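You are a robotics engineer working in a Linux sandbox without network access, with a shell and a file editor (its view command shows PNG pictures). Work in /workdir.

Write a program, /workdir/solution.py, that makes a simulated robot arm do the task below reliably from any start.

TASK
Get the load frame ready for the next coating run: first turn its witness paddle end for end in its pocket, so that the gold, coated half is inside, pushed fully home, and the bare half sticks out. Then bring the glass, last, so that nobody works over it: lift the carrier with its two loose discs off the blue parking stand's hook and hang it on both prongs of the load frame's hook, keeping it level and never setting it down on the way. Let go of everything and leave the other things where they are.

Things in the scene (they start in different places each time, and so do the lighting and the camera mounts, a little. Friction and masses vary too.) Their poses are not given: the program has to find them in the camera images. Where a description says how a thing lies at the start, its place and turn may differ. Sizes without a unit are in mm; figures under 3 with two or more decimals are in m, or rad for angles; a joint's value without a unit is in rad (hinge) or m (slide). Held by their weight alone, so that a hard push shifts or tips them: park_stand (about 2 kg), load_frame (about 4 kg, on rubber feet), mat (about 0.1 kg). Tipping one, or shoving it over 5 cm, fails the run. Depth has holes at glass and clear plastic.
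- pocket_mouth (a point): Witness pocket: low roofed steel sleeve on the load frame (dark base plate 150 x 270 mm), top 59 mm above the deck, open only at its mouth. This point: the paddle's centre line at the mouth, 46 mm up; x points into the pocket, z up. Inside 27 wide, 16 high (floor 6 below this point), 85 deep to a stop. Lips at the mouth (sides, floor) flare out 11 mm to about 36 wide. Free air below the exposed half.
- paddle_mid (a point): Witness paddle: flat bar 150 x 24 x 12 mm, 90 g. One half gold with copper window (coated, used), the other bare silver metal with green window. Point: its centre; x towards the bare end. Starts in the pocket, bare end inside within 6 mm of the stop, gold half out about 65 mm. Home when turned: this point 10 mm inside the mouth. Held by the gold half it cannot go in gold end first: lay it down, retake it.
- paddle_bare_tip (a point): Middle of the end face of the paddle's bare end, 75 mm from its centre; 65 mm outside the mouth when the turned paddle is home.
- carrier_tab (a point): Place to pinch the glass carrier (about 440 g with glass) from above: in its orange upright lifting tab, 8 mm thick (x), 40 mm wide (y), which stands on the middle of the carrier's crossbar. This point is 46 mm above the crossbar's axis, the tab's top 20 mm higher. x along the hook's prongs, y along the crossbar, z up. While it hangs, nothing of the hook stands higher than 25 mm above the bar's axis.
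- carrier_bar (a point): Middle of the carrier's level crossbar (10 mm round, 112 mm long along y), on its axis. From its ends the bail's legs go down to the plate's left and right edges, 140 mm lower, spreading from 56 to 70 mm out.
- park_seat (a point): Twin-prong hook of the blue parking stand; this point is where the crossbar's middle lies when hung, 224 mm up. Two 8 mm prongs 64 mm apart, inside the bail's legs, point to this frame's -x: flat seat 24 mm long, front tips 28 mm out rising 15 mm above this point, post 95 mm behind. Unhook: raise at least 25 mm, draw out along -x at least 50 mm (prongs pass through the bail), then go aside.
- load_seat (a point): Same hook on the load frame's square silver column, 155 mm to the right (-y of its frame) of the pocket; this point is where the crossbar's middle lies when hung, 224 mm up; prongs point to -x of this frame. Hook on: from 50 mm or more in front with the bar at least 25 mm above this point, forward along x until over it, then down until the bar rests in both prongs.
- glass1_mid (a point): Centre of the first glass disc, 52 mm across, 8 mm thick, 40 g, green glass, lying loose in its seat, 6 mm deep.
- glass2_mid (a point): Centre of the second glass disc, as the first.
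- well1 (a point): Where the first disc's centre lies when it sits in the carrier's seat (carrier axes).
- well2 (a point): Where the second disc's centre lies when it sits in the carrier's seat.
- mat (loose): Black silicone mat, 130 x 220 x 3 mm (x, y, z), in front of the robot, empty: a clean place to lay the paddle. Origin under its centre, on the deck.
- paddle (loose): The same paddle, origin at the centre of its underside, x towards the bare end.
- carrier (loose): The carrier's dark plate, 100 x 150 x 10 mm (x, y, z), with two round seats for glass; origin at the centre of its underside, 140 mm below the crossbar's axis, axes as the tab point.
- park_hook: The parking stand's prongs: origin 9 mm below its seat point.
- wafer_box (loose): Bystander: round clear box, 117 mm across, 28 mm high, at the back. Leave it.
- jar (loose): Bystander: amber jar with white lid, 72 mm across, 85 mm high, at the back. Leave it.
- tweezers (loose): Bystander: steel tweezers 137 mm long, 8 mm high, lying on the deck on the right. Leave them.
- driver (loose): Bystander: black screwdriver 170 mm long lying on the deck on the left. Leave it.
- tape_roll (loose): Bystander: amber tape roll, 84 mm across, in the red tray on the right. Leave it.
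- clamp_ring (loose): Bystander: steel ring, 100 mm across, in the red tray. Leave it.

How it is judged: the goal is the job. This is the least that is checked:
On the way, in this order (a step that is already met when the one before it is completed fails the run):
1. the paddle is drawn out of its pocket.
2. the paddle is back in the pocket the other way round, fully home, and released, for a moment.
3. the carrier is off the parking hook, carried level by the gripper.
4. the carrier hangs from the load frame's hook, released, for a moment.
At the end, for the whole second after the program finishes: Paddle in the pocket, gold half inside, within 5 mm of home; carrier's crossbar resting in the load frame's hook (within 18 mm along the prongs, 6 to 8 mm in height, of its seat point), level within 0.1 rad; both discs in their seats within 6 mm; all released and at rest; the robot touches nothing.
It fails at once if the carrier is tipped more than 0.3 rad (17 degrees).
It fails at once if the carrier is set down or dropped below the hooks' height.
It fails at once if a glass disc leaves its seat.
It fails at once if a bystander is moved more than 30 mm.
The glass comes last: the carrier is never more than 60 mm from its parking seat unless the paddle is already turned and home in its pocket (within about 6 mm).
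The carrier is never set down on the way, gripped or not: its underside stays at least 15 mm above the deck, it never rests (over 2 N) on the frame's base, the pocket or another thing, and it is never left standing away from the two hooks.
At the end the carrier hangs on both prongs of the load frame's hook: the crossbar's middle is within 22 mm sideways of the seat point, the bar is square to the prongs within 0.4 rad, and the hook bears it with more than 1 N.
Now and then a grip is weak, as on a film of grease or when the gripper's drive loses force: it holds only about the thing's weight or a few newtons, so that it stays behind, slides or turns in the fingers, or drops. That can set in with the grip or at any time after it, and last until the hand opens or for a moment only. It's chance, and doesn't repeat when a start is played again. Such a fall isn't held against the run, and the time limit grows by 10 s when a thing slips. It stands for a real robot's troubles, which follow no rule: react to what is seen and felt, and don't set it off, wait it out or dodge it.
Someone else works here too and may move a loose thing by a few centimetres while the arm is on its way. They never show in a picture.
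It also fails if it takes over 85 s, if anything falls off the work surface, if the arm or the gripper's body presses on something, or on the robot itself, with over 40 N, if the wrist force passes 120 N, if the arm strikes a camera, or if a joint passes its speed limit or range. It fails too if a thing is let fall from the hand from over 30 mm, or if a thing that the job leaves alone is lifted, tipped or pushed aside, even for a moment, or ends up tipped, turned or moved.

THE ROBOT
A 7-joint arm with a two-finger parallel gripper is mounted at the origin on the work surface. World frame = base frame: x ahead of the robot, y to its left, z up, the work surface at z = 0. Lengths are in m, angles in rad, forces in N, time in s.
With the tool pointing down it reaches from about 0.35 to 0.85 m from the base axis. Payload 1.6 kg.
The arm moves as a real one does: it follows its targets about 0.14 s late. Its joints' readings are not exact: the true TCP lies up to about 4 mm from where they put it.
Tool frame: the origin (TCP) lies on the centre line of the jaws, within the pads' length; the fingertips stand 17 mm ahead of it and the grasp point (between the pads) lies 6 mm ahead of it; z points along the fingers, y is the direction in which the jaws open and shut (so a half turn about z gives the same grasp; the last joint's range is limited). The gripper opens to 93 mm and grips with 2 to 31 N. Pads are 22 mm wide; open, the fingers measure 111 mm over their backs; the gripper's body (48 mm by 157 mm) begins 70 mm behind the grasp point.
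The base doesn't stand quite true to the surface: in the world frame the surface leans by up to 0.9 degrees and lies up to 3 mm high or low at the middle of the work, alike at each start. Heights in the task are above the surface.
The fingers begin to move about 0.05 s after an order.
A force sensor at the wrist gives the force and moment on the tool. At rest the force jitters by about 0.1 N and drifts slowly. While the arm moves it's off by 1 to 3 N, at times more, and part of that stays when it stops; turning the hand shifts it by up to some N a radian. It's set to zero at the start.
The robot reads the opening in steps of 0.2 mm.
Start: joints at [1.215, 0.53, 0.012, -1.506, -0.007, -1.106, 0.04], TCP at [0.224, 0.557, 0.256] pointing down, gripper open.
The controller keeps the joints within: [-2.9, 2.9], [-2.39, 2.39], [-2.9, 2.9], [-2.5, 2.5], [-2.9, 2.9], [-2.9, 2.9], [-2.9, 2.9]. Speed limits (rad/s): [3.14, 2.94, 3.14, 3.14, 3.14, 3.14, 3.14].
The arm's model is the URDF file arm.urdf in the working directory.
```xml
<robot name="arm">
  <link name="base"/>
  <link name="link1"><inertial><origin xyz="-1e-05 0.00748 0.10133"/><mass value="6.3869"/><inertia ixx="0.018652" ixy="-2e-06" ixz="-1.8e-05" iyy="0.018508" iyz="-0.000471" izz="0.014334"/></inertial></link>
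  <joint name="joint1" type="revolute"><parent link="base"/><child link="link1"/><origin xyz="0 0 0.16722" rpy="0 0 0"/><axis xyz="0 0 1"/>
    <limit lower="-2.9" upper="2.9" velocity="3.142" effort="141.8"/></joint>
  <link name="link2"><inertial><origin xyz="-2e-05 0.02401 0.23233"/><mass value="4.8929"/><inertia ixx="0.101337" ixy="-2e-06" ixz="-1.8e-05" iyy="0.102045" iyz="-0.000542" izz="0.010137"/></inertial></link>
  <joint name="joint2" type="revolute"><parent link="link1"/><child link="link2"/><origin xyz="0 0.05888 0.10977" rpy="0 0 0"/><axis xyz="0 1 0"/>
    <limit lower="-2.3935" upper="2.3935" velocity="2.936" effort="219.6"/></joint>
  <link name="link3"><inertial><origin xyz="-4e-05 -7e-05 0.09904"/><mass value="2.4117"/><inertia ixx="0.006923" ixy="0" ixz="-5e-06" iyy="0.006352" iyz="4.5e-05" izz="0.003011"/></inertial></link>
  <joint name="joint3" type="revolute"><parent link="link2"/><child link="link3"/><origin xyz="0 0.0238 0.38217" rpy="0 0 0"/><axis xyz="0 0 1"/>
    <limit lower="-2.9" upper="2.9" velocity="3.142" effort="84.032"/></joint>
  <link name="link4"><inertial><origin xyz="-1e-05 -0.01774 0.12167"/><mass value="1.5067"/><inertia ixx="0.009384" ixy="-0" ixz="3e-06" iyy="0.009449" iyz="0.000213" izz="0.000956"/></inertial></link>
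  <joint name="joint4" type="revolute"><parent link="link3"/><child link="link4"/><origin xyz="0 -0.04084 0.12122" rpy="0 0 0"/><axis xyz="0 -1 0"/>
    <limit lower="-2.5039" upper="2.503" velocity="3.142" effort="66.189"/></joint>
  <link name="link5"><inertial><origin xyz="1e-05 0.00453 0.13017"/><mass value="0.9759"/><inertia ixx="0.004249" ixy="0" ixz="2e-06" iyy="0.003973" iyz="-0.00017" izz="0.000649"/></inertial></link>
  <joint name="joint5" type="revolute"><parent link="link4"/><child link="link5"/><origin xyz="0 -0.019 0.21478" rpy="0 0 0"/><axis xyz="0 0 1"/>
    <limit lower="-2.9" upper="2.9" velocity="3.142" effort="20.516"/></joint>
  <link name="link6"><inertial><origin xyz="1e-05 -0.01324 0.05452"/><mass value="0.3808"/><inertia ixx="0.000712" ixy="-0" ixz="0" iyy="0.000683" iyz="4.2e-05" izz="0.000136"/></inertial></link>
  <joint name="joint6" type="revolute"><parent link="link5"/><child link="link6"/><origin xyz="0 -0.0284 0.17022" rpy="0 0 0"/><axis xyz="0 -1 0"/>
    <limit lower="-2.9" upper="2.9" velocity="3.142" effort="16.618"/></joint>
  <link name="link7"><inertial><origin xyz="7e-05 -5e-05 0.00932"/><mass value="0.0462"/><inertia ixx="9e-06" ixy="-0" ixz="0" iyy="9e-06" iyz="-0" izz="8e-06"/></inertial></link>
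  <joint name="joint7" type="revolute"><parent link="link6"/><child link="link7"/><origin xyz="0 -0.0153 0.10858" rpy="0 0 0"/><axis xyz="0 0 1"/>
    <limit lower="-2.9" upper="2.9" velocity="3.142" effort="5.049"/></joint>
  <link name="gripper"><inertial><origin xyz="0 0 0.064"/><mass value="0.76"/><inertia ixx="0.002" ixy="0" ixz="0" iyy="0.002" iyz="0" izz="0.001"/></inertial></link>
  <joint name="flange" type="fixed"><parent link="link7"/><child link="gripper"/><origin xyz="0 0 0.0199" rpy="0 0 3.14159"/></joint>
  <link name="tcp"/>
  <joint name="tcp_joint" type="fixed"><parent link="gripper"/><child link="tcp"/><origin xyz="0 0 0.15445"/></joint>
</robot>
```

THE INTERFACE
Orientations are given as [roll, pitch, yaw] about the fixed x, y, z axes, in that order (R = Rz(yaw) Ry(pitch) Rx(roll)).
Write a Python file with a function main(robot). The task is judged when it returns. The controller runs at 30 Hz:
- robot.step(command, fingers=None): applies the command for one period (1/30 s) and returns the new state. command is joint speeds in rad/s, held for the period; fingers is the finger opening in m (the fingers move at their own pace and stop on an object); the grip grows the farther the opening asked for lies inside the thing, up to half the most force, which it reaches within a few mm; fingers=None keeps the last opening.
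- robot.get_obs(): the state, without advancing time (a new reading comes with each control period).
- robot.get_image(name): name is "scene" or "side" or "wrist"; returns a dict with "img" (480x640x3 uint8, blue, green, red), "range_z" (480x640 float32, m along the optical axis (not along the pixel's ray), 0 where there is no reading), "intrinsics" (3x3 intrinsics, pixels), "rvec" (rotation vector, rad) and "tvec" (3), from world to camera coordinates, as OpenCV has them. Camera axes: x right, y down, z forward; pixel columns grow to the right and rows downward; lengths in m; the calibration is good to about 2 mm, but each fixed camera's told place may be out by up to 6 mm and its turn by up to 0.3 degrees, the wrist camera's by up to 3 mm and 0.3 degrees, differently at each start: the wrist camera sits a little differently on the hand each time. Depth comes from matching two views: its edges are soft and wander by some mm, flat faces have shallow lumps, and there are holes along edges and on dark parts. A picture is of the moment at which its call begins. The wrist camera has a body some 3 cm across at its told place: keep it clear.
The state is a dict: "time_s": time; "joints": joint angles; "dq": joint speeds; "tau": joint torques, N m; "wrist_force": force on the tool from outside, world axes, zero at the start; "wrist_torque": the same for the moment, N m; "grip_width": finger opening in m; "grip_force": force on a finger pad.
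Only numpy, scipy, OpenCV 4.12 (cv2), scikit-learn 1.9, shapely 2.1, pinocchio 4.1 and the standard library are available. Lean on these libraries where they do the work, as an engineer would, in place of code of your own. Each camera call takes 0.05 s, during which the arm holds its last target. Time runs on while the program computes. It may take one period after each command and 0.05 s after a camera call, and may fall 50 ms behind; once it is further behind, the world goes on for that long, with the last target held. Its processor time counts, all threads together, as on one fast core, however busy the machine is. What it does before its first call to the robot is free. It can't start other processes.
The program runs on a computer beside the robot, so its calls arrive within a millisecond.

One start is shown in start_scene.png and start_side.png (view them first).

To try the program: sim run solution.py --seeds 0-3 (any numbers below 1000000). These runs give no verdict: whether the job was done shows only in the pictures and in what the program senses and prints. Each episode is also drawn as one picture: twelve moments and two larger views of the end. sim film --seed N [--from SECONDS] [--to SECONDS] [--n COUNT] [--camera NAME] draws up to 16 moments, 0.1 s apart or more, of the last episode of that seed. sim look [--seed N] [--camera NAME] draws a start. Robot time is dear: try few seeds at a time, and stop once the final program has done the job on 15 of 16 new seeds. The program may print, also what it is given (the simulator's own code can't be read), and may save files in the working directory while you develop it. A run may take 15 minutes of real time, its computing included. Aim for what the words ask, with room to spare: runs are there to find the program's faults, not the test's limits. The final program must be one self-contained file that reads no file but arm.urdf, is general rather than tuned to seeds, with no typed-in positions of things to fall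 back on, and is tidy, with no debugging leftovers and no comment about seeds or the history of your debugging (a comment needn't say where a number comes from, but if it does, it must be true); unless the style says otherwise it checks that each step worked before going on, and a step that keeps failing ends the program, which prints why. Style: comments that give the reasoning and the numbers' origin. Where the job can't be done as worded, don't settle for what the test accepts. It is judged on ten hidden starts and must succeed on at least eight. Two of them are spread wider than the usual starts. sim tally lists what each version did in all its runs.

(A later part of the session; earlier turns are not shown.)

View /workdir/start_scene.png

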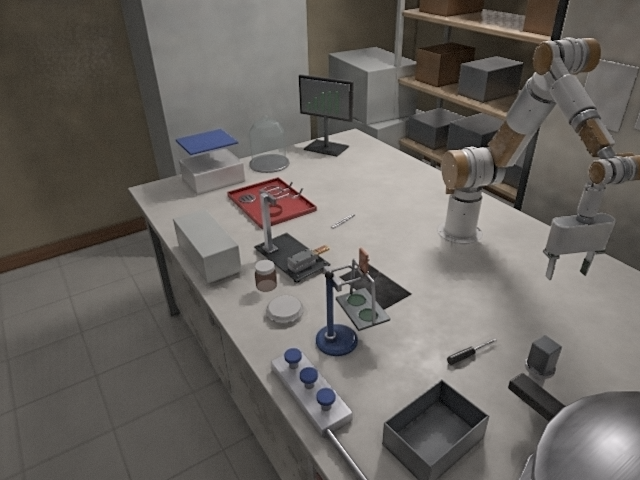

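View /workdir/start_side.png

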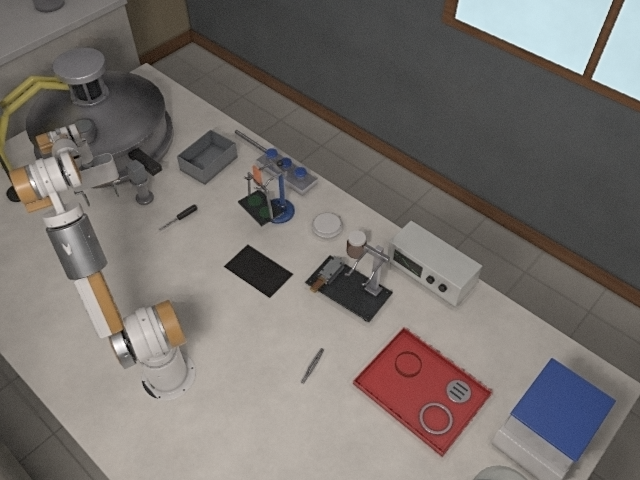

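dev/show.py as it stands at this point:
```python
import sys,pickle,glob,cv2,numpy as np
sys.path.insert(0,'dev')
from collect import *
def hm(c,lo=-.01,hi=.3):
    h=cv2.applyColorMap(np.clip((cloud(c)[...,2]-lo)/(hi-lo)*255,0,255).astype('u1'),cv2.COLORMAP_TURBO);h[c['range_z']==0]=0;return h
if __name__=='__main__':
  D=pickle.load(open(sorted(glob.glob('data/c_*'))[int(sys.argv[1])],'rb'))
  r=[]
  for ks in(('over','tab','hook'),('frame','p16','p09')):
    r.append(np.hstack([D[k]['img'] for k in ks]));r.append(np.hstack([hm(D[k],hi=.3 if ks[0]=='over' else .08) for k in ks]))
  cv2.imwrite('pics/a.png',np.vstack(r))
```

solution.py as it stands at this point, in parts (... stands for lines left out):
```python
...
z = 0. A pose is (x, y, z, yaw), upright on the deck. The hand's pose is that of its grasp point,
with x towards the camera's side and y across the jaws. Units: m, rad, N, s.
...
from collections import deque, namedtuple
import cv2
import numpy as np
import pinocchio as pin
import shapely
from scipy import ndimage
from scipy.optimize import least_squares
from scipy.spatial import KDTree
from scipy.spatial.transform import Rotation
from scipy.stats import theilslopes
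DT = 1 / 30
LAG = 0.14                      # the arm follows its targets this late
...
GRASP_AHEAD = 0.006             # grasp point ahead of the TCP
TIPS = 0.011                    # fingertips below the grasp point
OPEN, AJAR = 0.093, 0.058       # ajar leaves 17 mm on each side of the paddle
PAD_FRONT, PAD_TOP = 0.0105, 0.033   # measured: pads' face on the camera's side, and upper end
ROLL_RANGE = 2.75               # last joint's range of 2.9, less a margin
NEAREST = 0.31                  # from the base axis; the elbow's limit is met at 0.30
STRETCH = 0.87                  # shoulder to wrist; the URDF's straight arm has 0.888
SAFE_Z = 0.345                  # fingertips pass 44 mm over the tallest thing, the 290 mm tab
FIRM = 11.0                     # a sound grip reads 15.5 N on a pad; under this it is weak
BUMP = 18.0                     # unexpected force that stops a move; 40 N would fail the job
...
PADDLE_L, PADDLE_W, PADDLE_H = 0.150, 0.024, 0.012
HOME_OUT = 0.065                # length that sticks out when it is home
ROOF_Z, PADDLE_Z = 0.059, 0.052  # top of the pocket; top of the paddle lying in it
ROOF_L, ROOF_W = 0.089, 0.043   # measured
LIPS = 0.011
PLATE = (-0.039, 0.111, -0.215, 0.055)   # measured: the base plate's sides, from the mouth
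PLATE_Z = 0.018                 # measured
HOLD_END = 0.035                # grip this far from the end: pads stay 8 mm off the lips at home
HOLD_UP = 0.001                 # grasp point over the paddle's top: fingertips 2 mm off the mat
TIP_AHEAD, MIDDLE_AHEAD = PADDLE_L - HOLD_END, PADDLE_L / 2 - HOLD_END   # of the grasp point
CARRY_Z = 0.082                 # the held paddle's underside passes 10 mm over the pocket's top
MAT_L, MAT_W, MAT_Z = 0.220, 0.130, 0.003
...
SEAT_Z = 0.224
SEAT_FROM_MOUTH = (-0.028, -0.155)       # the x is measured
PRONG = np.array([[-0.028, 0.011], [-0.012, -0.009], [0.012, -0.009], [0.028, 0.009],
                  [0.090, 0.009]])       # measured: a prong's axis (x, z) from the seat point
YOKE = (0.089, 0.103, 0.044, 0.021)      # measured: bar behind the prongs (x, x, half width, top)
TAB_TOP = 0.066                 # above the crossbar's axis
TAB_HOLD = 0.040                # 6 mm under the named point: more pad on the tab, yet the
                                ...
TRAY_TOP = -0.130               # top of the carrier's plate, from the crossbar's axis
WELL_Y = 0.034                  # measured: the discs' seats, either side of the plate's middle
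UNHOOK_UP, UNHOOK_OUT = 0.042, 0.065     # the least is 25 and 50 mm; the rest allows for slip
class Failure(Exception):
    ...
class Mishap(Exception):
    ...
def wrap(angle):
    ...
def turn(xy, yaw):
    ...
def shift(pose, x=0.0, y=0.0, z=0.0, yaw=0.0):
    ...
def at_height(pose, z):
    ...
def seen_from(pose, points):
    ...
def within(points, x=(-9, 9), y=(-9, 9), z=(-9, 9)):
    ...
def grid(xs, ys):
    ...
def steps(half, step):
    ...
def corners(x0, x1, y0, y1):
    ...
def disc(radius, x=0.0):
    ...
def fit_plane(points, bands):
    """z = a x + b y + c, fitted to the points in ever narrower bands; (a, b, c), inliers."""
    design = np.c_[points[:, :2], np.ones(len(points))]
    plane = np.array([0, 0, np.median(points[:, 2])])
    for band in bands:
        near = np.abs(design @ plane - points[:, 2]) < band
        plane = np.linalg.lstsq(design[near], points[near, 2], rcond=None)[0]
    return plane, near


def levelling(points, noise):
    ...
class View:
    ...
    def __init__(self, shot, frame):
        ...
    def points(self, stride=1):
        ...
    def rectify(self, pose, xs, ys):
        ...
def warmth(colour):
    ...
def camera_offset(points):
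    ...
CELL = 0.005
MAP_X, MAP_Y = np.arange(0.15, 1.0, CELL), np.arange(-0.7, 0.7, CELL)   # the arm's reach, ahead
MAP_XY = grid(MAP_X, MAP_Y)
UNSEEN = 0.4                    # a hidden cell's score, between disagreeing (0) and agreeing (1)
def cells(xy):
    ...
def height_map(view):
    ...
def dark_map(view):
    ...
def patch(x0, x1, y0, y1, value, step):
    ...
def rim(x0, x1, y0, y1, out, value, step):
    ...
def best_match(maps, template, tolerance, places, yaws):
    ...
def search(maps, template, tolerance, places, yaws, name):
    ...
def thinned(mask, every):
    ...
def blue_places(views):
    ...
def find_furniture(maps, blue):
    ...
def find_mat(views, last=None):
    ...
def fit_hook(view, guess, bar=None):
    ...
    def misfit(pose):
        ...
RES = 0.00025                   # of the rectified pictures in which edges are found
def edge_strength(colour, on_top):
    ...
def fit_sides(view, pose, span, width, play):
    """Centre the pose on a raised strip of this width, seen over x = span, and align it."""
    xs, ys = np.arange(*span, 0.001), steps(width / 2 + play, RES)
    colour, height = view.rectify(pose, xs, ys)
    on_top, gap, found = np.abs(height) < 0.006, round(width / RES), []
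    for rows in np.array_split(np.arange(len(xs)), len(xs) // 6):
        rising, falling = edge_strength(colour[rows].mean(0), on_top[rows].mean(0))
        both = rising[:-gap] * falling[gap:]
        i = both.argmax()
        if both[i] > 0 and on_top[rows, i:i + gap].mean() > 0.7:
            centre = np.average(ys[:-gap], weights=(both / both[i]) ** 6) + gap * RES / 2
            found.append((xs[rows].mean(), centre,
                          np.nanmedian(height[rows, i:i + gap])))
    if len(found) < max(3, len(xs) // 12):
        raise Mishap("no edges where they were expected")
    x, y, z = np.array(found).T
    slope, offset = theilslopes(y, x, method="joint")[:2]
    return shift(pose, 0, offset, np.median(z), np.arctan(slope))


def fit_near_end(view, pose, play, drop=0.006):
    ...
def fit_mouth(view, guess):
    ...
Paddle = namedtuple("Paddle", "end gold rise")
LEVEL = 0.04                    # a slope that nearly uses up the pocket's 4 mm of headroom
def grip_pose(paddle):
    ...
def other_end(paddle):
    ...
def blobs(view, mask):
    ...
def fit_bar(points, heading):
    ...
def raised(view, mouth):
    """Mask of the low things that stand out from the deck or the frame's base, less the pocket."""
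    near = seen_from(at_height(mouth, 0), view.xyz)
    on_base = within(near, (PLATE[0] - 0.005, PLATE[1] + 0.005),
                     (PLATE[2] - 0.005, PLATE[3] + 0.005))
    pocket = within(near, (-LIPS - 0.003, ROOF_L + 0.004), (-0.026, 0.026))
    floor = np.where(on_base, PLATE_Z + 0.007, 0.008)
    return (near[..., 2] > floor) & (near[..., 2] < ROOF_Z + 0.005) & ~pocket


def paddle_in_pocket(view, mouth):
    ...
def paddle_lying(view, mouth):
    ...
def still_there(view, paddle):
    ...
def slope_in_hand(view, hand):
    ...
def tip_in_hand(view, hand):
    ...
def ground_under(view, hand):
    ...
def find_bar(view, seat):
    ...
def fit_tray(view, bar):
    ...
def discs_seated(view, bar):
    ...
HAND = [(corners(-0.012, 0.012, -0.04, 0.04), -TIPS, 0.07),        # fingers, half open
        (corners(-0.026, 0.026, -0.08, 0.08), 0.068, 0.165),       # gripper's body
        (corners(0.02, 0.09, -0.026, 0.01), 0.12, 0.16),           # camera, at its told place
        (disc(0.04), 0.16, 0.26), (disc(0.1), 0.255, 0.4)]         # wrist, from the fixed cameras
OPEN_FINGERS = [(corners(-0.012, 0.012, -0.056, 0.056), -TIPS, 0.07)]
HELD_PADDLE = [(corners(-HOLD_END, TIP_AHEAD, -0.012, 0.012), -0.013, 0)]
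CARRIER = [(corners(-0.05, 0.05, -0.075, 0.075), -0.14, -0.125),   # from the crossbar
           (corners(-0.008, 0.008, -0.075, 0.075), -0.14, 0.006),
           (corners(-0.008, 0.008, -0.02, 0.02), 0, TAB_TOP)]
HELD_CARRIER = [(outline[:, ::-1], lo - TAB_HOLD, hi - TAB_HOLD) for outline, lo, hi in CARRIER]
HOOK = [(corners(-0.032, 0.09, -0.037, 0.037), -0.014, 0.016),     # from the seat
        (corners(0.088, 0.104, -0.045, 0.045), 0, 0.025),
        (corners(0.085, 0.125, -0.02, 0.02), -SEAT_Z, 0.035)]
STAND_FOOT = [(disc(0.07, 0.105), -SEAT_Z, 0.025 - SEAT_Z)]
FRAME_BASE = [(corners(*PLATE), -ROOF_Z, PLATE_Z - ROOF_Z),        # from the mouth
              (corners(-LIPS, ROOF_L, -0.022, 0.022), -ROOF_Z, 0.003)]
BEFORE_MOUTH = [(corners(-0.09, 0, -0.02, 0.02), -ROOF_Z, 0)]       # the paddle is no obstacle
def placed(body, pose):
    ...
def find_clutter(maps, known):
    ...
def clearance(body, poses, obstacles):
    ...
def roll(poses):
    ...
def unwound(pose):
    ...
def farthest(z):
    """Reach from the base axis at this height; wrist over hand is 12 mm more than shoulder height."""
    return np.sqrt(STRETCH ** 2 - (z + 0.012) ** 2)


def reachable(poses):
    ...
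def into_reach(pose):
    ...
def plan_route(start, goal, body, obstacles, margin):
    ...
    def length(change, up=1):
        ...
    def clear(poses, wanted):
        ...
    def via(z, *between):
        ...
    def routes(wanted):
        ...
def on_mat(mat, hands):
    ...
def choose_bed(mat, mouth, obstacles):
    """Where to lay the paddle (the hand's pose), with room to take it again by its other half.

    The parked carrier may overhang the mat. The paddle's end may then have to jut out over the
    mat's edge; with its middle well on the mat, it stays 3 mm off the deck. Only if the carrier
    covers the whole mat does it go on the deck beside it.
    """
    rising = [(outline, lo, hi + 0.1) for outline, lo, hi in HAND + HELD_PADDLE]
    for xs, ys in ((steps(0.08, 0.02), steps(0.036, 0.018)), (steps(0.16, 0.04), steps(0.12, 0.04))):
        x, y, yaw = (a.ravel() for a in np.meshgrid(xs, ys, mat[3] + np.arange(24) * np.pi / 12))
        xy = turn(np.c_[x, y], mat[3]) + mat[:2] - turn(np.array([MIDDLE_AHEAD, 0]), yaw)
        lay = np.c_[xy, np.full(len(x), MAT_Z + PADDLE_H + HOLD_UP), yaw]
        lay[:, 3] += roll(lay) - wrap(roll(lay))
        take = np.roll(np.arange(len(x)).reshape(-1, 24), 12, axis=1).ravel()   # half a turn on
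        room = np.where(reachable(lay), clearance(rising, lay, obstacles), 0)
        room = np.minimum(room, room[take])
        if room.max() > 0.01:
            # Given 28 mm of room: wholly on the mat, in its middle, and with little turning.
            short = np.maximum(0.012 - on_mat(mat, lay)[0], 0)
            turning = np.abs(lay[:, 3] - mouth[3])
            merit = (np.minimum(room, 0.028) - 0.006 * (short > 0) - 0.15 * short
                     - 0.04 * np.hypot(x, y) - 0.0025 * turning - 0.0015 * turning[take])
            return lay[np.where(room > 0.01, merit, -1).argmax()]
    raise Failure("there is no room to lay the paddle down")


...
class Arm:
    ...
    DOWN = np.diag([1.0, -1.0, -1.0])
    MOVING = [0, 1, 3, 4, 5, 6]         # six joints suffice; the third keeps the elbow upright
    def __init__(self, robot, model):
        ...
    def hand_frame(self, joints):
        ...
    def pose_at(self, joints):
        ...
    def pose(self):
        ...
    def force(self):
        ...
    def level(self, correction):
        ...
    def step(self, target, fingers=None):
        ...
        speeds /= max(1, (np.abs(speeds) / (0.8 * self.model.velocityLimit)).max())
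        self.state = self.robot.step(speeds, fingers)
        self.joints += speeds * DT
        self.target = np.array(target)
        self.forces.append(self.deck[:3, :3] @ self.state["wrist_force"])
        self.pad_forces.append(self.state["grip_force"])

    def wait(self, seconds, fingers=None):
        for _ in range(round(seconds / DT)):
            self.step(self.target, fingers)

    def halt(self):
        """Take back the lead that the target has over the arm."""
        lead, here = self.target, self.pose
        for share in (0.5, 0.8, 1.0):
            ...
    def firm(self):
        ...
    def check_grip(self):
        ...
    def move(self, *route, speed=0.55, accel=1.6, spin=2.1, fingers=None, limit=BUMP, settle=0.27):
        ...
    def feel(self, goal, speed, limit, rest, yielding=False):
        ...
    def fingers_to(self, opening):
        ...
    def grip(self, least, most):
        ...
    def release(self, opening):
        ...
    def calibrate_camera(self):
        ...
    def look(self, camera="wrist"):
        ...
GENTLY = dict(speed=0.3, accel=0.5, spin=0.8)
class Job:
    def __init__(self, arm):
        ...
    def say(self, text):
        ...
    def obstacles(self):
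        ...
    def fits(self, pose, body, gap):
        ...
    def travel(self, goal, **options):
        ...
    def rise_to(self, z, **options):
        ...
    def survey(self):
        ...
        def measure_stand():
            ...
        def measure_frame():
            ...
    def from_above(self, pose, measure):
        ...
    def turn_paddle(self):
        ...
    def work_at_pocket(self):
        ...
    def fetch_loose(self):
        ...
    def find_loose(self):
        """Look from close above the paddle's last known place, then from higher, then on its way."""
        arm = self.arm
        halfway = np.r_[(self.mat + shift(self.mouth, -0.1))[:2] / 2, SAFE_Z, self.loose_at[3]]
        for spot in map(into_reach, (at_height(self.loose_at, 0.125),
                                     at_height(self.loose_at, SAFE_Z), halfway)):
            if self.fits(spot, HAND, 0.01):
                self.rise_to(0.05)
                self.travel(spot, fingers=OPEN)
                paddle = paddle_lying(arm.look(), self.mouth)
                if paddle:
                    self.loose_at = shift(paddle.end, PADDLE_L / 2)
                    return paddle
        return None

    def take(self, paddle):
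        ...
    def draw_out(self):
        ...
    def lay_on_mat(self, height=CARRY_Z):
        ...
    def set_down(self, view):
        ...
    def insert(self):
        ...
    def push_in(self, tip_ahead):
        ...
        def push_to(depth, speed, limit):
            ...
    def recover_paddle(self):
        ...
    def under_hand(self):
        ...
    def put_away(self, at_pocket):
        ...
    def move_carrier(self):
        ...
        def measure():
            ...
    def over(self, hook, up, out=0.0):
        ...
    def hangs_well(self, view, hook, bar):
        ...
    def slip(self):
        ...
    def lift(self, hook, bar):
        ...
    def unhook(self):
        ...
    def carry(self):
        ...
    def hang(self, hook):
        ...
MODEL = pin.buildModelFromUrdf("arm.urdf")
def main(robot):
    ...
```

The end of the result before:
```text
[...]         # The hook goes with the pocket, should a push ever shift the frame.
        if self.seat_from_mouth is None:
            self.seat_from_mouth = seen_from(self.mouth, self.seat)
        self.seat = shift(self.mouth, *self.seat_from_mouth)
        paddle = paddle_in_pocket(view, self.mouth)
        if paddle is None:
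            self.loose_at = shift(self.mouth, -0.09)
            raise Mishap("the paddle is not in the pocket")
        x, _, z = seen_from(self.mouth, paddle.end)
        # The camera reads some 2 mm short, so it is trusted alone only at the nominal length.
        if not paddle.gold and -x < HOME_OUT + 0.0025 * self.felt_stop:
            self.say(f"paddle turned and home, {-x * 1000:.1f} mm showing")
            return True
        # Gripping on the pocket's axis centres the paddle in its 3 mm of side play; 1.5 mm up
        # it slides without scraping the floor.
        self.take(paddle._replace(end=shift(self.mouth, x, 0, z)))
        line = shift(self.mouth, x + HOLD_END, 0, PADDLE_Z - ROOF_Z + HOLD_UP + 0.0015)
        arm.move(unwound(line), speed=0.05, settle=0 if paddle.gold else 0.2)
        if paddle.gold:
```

```bash
cd /workdir; python3 - <<'E'
exec(open('dev/ed.py').read())
rep('''    for band in bands:
        near = np.abs(design @ plane - points[:, 2]) < band
''','''    near = np.ones(len(points), bool)
    for band in bands:
        inside = np.abs(design @ plane - points[:, 2]) < band
        if inside.sum() < 10:
            break
        near = inside
''')
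rep('''    floor = np.where(on_base, PLATE_Z + 0.007, 0.008)
''','''    # Far from where it was levelled, the deck may be 3 mm off; its lowest third is not mat.
    low = near[::4, ::4, 2]
    deck = np.percentile(np.append(low[np.abs(low) < 0.008], 0), 30)
    floor = np.where(on_base, PLATE_Z + 0.007, deck + 0.0085)
''')
rep('''"""Reach from the base axis at this height; wrist over hand is 12 mm more than shoulder height."""''','''"""Reach from the base axis. URDF: the wrist is 289 mm over the hand, the shoulder 277 up."""''')
rep('''    for xs, ys in ((steps(0.08, 0.02), steps(0.036, 0.018)), (steps(0.16, 0.04), steps(0.12, 0.04))):''','''    for xs, ys in ((steps(0.08, 0.02), steps(0.036, 0.018)),
                   (steps(0.16, 0.04), steps(0.12, 0.04))):''')
rep("Look from close above the paddle's last known place, then from higher, then on its way.","Look from just over the paddle's last known place, from higher, then along its way.")
rep('''    def wait(self, seconds, fingers=None):
        for _ in range(round(seconds / DT)):
            self.step(self.target, fingers)''','''    def wait(self, seconds):
        for _ in range(round(seconds / DT)):
            self.step(self.target)''')
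rep('''            found.append((xs[rows].mean(), centre,
                          np.nanmedian(height[rows, i:i + gap])))''','''            found.append((xs[rows].mean(), centre, np.nanmedian(height[rows, i:i + gap])))''')
save()
E
. dev/mk.sh; mk G "a.held<0.012 and J.parked is not None and seen_from(J.park,a.pose)[0]<-0.03" 0.00785 999 0; sim run dev/f_G.py --seeds 112; python3 - <<'E'
exec(open('dev/L.py').read())
D=load();print([round(o['grip_force'],1) for o,_,_ in D['log'] if o['grip_width']<.009][::10])
E
sim run solution.py --seeds 1000-1003
```

```text
seed 112: ran (62.11 s, 0.26 s of it while the program computed)
  peaks (forces smoothed over 0.04 s; joint_speed as a share of its limit): {'wrist_N': 9.61, 'joint_speed': 0.68}
  printed:
     12.5 s  paddle drawn out
     18.4 s  paddle laid on the mat
     34.4 s  paddle turned and home, 63.4 mm showing
       INJECT at 41.75
     46.4 s  the carrier slips in the fingers; trying again
     55.5 s  carrier brought to the load hook
     60.7 s  carrier hangs [ 2.5 -0.3 -0.3] mm from the load seat, tilted 0.005 rad
     60.7 s  done
    data/r_220090019.pkl eye [-1.3791  3.1509 -0.4329]
seed 112 drawn, picture: /workdir/pics/film_41_112.png
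1 run
[15.5, 15.5, 15.5, 15.5, 15.5, 15.5, 15.5, 5.4, 5.4, 5.4, 5.5, 5.4, 5.4, 5.4, 5.4, 5.4, 5.4, 5.4, 15.5, 15.5, 15.5, 15.5, 15.5, 15.5, 15.5, 15.5, 15.5, 15.5, 15.5, 15.5, 15.5, 15.5, 15.5, 15.5, 15.5, 15.5, 15.5, 15.5, 15.5, 15.5, 15.5, 15.5, 15.5, 15.5, 15.5]
seed 1000: ran (57.96 s, 0.11 s of it while the program computed)
  peaks (forces smoothed over 0.04 s; joint_speed as a share of its limit): {'wrist_N': 9.85, 'joint_speed': 0.67}
  printed:
     10.7 s  paddle drawn out
     16.3 s  paddle laid on the mat
     23.1 s  the paddle has turned in the fingers; trying again
     26.0 s  paddle set down on the spot
     40.4 s  paddle turned and home, 63.4 mm showing
     51.4 s  carrier brought to the load hook
     56.7 s  carrier hangs [3.2 0.8 0.5] mm from the load seat, tilted 0.006 rad
     56.7 s  done
seed 1001: ran (61.2 s, 0.58 s of it while the program computed)
  peaks (forces smoothed over 0.04 s; joint_speed as a share of its limit): {'wrist_N': 10.97, 'joint_speed': 0.67}
  printed:
     11.0 s  the grip has gone weak; trying again
     17.0 s  paddle drawn out
     24.6 s  paddle laid on the mat
     44.2 s  paddle turned and home, 62.6 mm showing
     54.7 s  carrier brought to the load hook
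     59.9 s  carrier hangs [ 1.8 -2.1 -0.4] mm from the load seat, tilted 0.007 rad
     59.9 s  done
seed 1002: ran (48.51 s, 0.23 s of it while the program computed)
  peaks (forces smoothed over 0.04 s; joint_speed as a share of its limit): {'wrist_N': 10.1, 'joint_speed': 0.66}
  printed:
     10.7 s  paddle drawn out
     15.7 s  paddle laid on the mat
     31.8 s  paddle turned and home, 64.0 mm showing
     42.0 s  carrier brought to the load hook
     47.2 s  carrier hangs [ 1.7  0.5 -0.8] mm from the load seat, tilted 0.008 rad
     47.2 s  done
seed 1003: ran (52.58 s, 0.23 s of it while the program computed)
  peaks (forces smoothed over 0.04 s; joint_speed as a share of its limit): {'wrist_N': 7.84, 'joint_speed': 0.67}
  printed:
     12.6 s  paddle drawn out
     18.4 s  paddle laid on the mat
     35.0 s  paddle turned and home, 64.0 mm showing
     46.0 s  carrier brought to the load hook
     51.2 s  carrier hangs [ 3.  -1.5 -0.2] mm from the load seat, tilted 0.002 rad
     51.2 s  done
seed 1000 drawn, picture: /workdir/pics/film_45_1000.png
seed 1001 drawn, picture: /workdir/pics/film_45_1001.png
seed 1002 drawn, picture: /workdir/pics/film_45_1002.png
seed 1003 drawn, picture: /workdir/pics/film_45_1003.png
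4 run
```

View /workdir/pics/film_45_1001.png

```bash
cd /workdir; sim run solution.py --seeds 1004-1009 | grep -v "drawn,"; sim tally | tail -4
```

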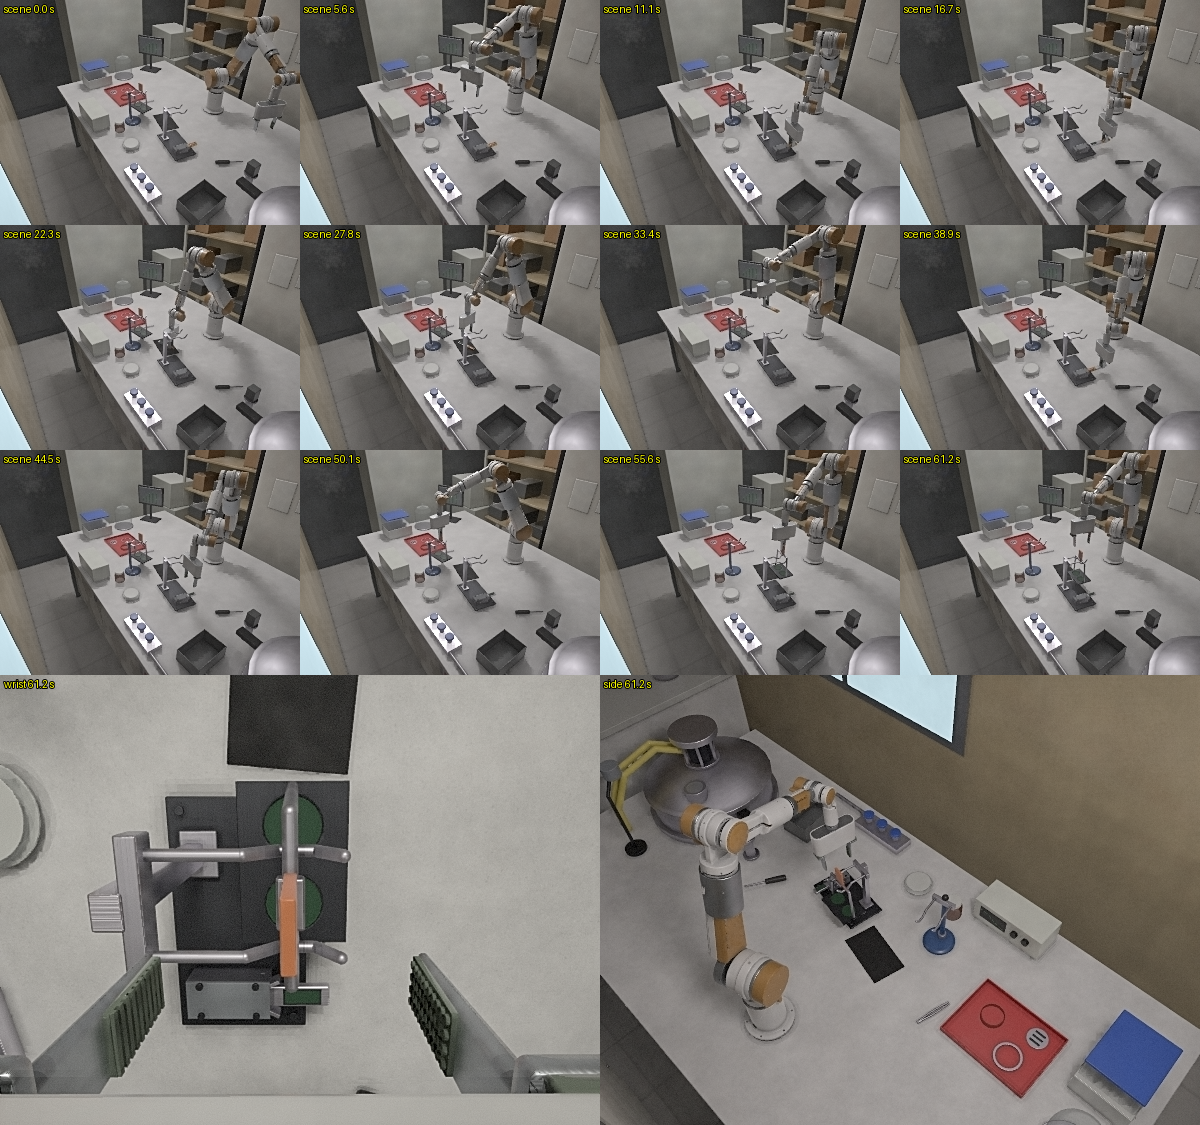

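```text
seed 1004: ran (51.75 s, 0.33 s of it while the program computed)
  peaks (forces smoothed over 0.04 s; joint_speed as a share of its limit): {'wrist_N': 7.17, 'joint_speed': 0.67}
  printed:
     12.2 s  paddle drawn out
     18.1 s  paddle laid on the mat
     34.8 s  paddle turned and home, 63.5 mm showing
     45.3 s  carrier brought to the load hook
     50.5 s  carrier hangs [ 3.3 -2.2 -0.3] mm from the load seat, tilted 0.009 rad
     50.5 s  done
seed 1005: ran (49.98 s, 0.29 s of it while the program computed)
  peaks (forces smoothed over 0.04 s; joint_speed as a share of its limit): {'wrist_N': 10.89, 'joint_speed': 0.67}
  printed:
     12.1 s  paddle drawn out
     17.5 s  paddle laid on the mat
     33.4 s  paddle turned and home, 63.9 mm showing
     43.5 s  carrier brought to the load hook
     48.6 s  carrier hangs [4.  2.1 0. ] mm from the load seat, tilted 0.005 rad
     48.6 s  done
seed 1006: ran (56.22 s, 0.13 s of it while the program computed)
  peaks (forces smoothed over 0.04 s; joint_speed as a share of its limit): {'wrist_N': 8.91, 'joint_speed': 0.66}
  printed:
     10.5 s  the paddle has turned in the fingers; trying again
     16.6 s  paddle laid on the mat
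     23.3 s  the grip has gone weak; trying again
     23.8 s  the fingers have lost their hold
     38.4 s  paddle turned and home, 63.1 mm showing
     49.6 s  carrier brought to the load hook
     54.8 s  carrier hangs [ 3.5  0.6 -0. ] mm from the load seat, tilted 0.007 rad
     54.8 s  done
seed 1007: ran (48.59 s, 0.17 s of it while the program computed)
  peaks (forces smoothed over 0.04 s; joint_speed as a share of its limit): {'wrist_N': 10.71, 'joint_speed': 0.66}
  printed:
     10.2 s  paddle drawn out
     15.2 s  paddle laid on the mat
     31.4 s  paddle turned and home, 63.6 mm showing
     42.1 s  carrier brought to the load hook
     47.2 s  carrier hangs [ 2.8 -0.4 -0.1] mm from the load seat, tilted 0.002 rad
     47.2 s  done
seed 1008: ran (48.54 s, 0.23 s of it while the program computed)
  peaks (forces smoothed over 0.04 s; joint_speed as a share of its limit): {'wrist_N': 12.08, 'joint_speed': 0.66}
  printed:
     10.8 s  paddle drawn out
     15.7 s  paddle laid on the mat
     32.1 s  paddle turned and home, 63.5 mm showing
     42.1 s  carrier brought to the load hook
     47.2 s  carrier hangs [ 1.8 -2.3 -0.7] mm from the load seat, tilted 0.004 rad
     47.2 s  done
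seed 1009: ran (49.95 s, 0.23 s of it while the program computed)
  peaks (forces smoothed over 0.04 s; joint_speed as a share of its limit): {'wrist_N': 8.73, 'joint_speed': 0.67}
  printed:
     12.1 s  paddle drawn out
     17.2 s  paddle laid on the mat
     33.5 s  paddle turned and home, 63.3 mm showing
     43.3 s  carrier brought to the load hook
     48.6 s  carrier hangs [ 1.1 -2.8 -0.5] mm from the load seat, tilted 0.007 rad
     48.6 s  done
6 run
version 15, dev/f_G.py: 1 runs, on seeds 110; peak wrist force 12 N, highest fall 1 mm, largest shift of a thing to be left alone 0 mm
version 16, dev/f_H.py: 1 runs, on seeds 111; peak wrist force 11 N, highest fall 1 mm, largest shift of a thing to be left alone 0 mm
version 17, dev/f_G.py: 1 runs, on seeds 112; peak wrist force 10 N, highest fall 1 mm, largest shift of a thing to be left alone 0 mm
version 18, solution.py as it stands: 10 runs, on seeds 1000-1009; peak wrist force 12 N, highest fall 5 mm, largest shift of a thing to be left alone 0 mm
```

```bash
cd /workdir; sim run solution.py --seeds 1010-1015 | grep -v "drawn,"; sim tally; python3 - <<'E'
import cv2,glob,numpy as np,os
ims=[]
for s in range(1000,1016):
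    f=max(glob.glob('pics/film_*_%d.png'%s),key=os.path.getmtime);im=cv2.imread(f)[675:,:600].copy();cv2.putText(im,str(s),(480,30),0,1,(0,0,255),2);ims.append(cv2.resize(im,None,fx=.8,fy=.8,interpolation=cv2.INTER_AREA))
cv2.imwrite('pics/a.png',np.vstack([np.hstack(ims[i:i+4]) for i in range(0,16,4)]))
E
grep -n -i "seed\|debug\|open(" solution.py
```

View /workdir/pics/a.png

```text
seed 1010: ran (51.88 s, 0.12 s of it while the program computed)
  peaks (forces smoothed over 0.04 s; joint_speed as a share of its limit): {'wrist_N': 8.33, 'joint_speed': 0.69}
  printed:
     10.7 s  paddle drawn out
     16.4 s  paddle laid on the mat
     33.2 s  paddle turned and home, 62.9 mm showing
     45.3 s  carrier brought to the load hook
     50.6 s  carrier hangs [ 3.1 -0.9  0.1] mm from the load seat, tilted 0.005 rad
     50.6 s  done
seed 1011: ran (57.88 s, 0.17 s of it while the program computed)
  peaks (forces smoothed over 0.04 s; joint_speed as a share of its limit): {'wrist_N': 10.57, 'joint_speed': 0.67}
  printed:
     10.8 s  paddle drawn out
     15.3 s  paddle laid on the mat
     21.9 s  the grip has gone weak; trying again
     25.0 s  paddle set down on the spot
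     39.2 s  paddle turned and home, 62.8 mm showing
     51.3 s  carrier brought to the load hook
     56.5 s  carrier hangs [ 3.1 -1.4  0.2] mm from the load seat, tilted 0.007 rad
     56.5 s  done
seed 1012: ran (58.27 s, 0.48 s of it while the program computed)
  peaks (forces smoothed over 0.04 s; joint_speed as a share of its limit): {'wrist_N': 8.89, 'joint_speed': 0.7}
  printed:
     10.9 s  the grip has gone weak; trying again
     17.0 s  paddle drawn out
     23.4 s  paddle laid on the mat
     40.4 s  paddle turned and home, 62.4 mm showing
     52.2 s  carrier brought to the load hook
     56.9 s  carrier hangs [ 2.9  2.2 -0.3] mm from the load seat, tilted 0.001 rad
     56.9 s  done
seed 1013: ran (61.12 s, 0.12 s of it while the program computed)
  peaks (forces smoothed over 0.04 s; joint_speed as a share of its limit): {'wrist_N': 11.85, 'joint_speed': 0.67}
  printed:
     12.2 s  paddle drawn out
     14.7 s  the mat has been moved
     20.5 s  paddle laid on the mat
     27.3 s  the paddle has turned in the fingers; trying again
     30.0 s  paddle set down on the spot
     44.2 s  paddle turned and home, 63.4 mm showing
     54.7 s  carrier brought to the load hook
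     59.8 s  carrier hangs [ 2.2 -2.5  0. ] mm from the load seat, tilted 0.006 rad
     59.8 s  done
seed 1014: ran (50.98 s, 0.2 s of it while the program computed)
  peaks (forces smoothed over 0.04 s; joint_speed as a share of its limit): {'wrist_N': 10.36, 'joint_speed': 0.68}
  printed:
     10.8 s  paddle drawn out
     16.0 s  paddle laid on the mat
     32.7 s  paddle turned and home, 62.9 mm showing
     44.4 s  carrier brought to the load hook
     49.7 s  carrier hangs [ 2.4  1.6 -0.5] mm from the load seat, tilted 0.003 rad
     49.7 s  done
seed 1015: ran (60.01 s, 0.11 s of it while the program computed)
  peaks (forces smoothed over 0.04 s; joint_speed as a share of its limit): {'wrist_N': 13.52, 'joint_speed': 0.67}
  printed:
     10.6 s  paddle drawn out
     15.0 s  the grip has gone weak; trying again
     17.8 s  paddle set down on the spot
     24.6 s  the paddle has turned in the fingers; trying again
     27.5 s  paddle set down on the spot
     41.6 s  paddle turned and home, 63.1 mm showing
     53.4 s  carrier brought to the load hook
     58.7 s  carrier hangs [ 1.5  0.2 -0.4] mm from the load seat, tilted 0.003 rad
     58.7 s  done
6 run
versions 1-6: 12 runs
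version 7, dev/grab.py: 16 runs, on seeds 100-115; peak wrist force 0 N, highest fall 0 mm, largest shift of a thing to be left alone 0 mm
version 8, dev/logged.py: 4 runs, on seeds 100-103; peak wrist force 11 N, highest fall 1 mm, largest shift of a thing to be left alone 0 mm
version 9, dev/f_A.py: 1 runs, on seeds 104; peak wrist force 8 N, highest fall 16 mm, largest shift of a thing to be left alone 0 mm
version 10, dev/f_B.py: 1 runs, on seeds 105; peak wrist force 8 N, highest fall 47 mm, largest shift of a thing to be left alone 0 mm
version 11, dev/f_C.py: 1 runs, on seeds 106; peak wrist force 8 N, highest fall 33 mm, largest shift of a thing to be left alone 0 mm
version 12, dev/f_D.py: 1 runs, on seeds 107; peak wrist force 11 N, highest fall 0 mm, largest shift of a thing to be left alone 0 mm
version 13, dev/f_E.py: 1 runs, on seeds 108; peak wrist force 13 N, highest fall 27 mm, largest shift of a thing to be left alone 0 mm
version 14, dev/f_F.py: 1 runs, on seeds 109; peak wrist force 9 N, highest fall 1 mm, largest shift of a thing to be left alone 0 mm
version 15, dev/f_G.py: 1 runs, on seeds 110; peak wrist force 12 N, highest fall 1 mm, largest shift of a thing to be left alone 0 mm
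version 16, dev/f_H.py: 1 runs, on seeds 111; peak wrist force 11 N, highest fall 1 mm, largest shift of a thing to be left alone 0 mm
version 17, dev/f_G.py: 1 runs, on seeds 112; peak wrist force 10 N, highest fall 1 mm, largest shift of a thing to be left alone 0 mm
version 18, solution.py as it stands: 16 runs, on seeds 1000-1015; peak wrist force 14 N, highest fall 5 mm, largest shift of a thing to be left alone 16 mm
```

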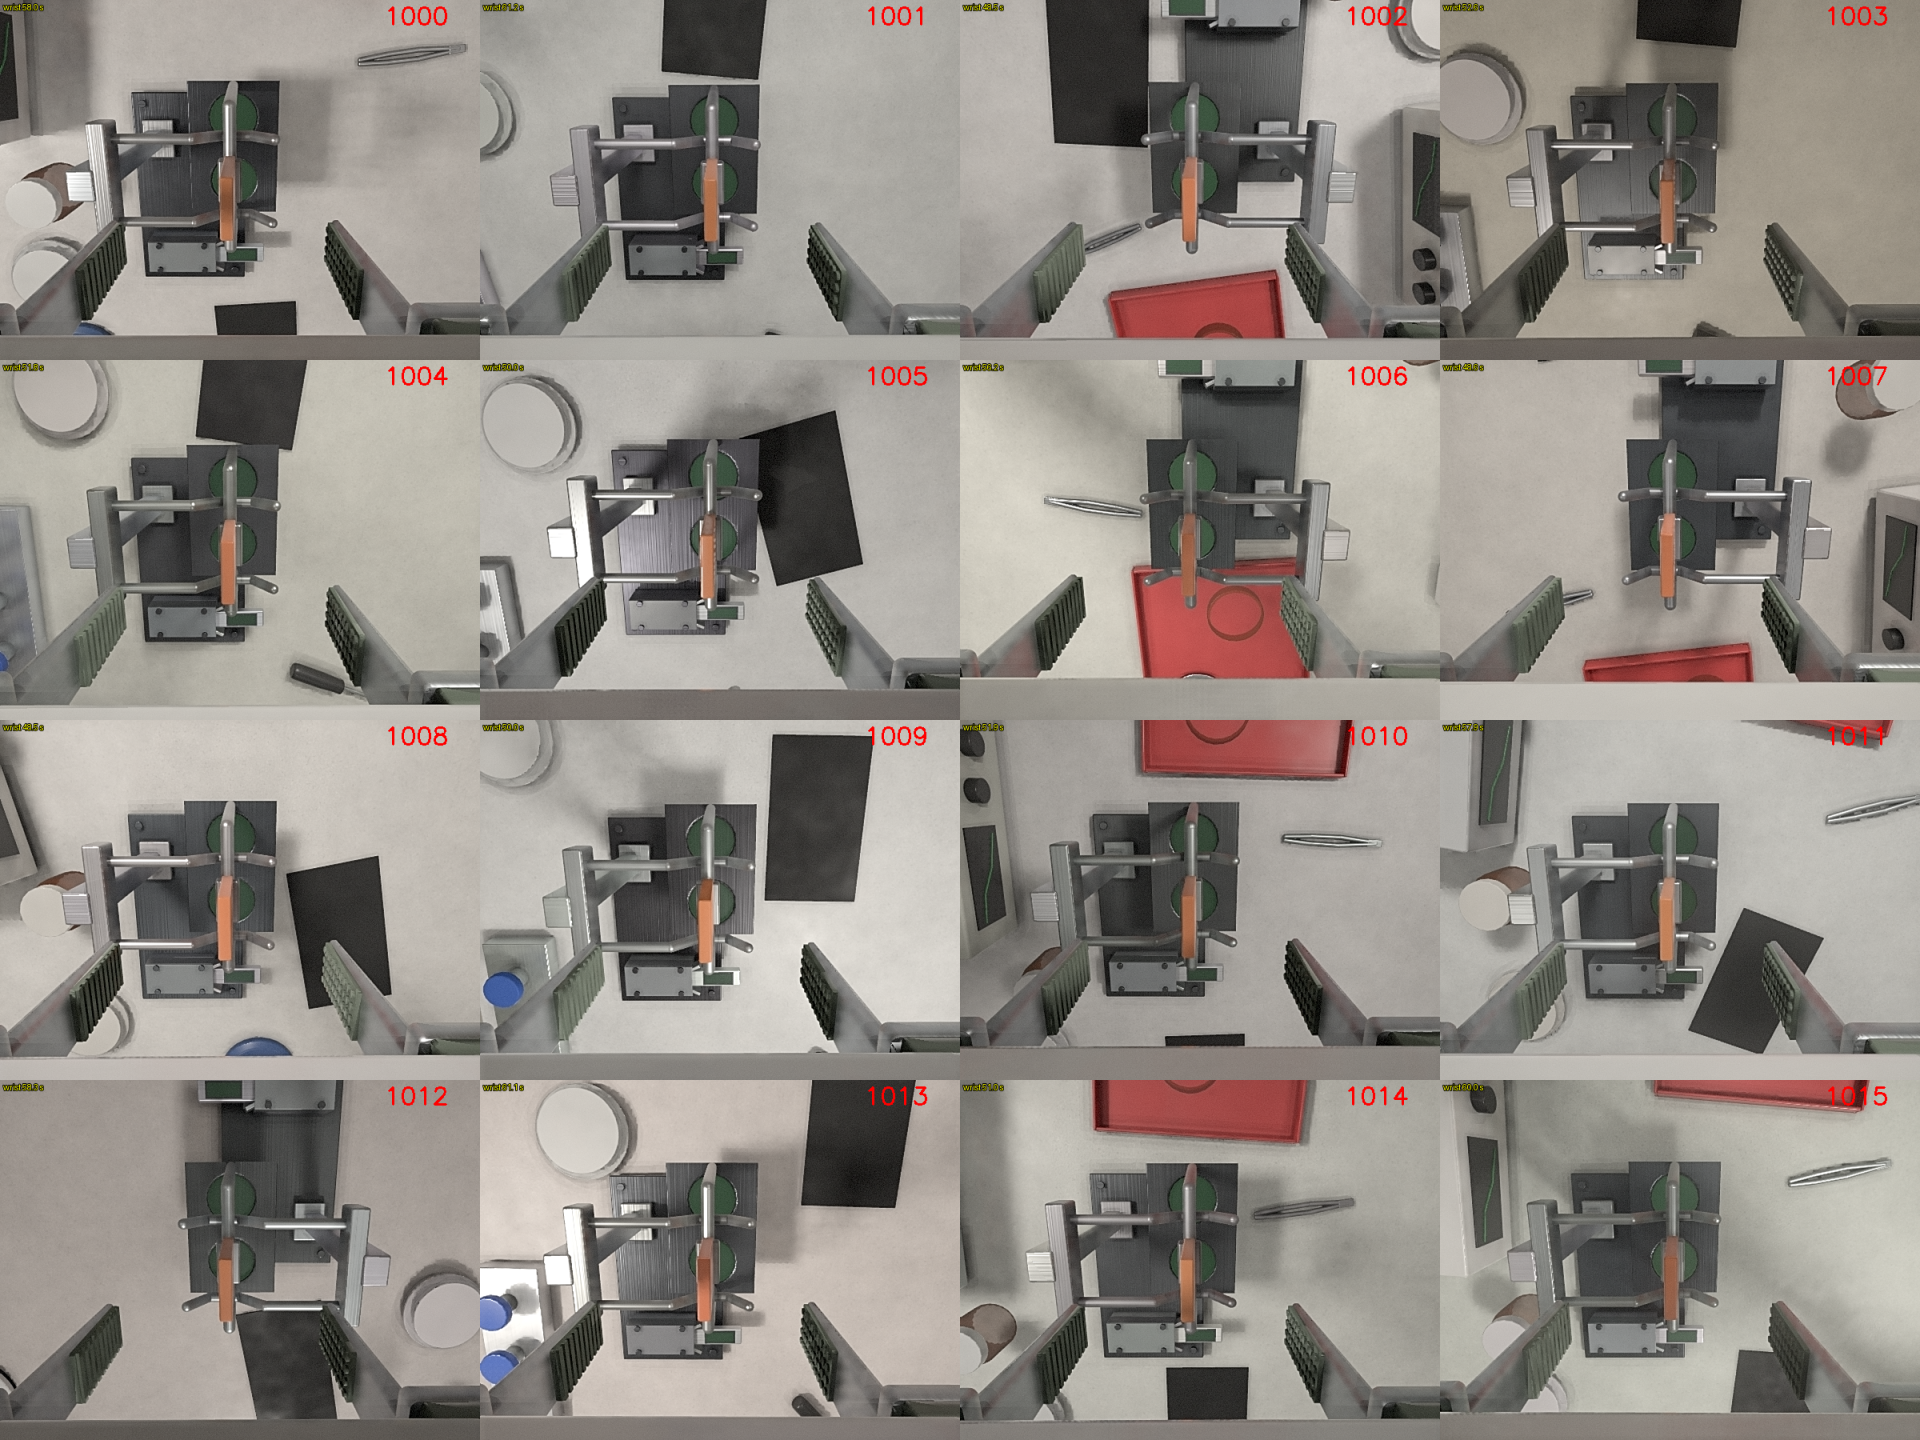

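```bash
cd /workdir; python3 - <<'E'
import cv2,glob,numpy as np,os
for s in range(1010,1016): os.system('cp %s pics/keep_%d.png'%(max(glob.glob('pics/film_*_%d.png'%s),key=os.path.getmtime),s))
E
for s in 1010 1011 1012 1013 1014 1015; do sim film --seed $s --camera side --n 2 --from 0 --to 62; done; sim film --seed 1013 --camera wrist --from 12 --to 34 --n 16
```

```text
picture: /workdir/pics/part_0_1010.png
picture: /workdir/pics/part_1_1011.png
picture: /workdir/pics/part_2_1012.png
picture: /workdir/pics/part_3_1013.png
picture: /workdir/pics/part_4_1014.png
picture: /workdir/pics/part_5_1015.png
picture: /workdir/pics/part_6_1013.png
```

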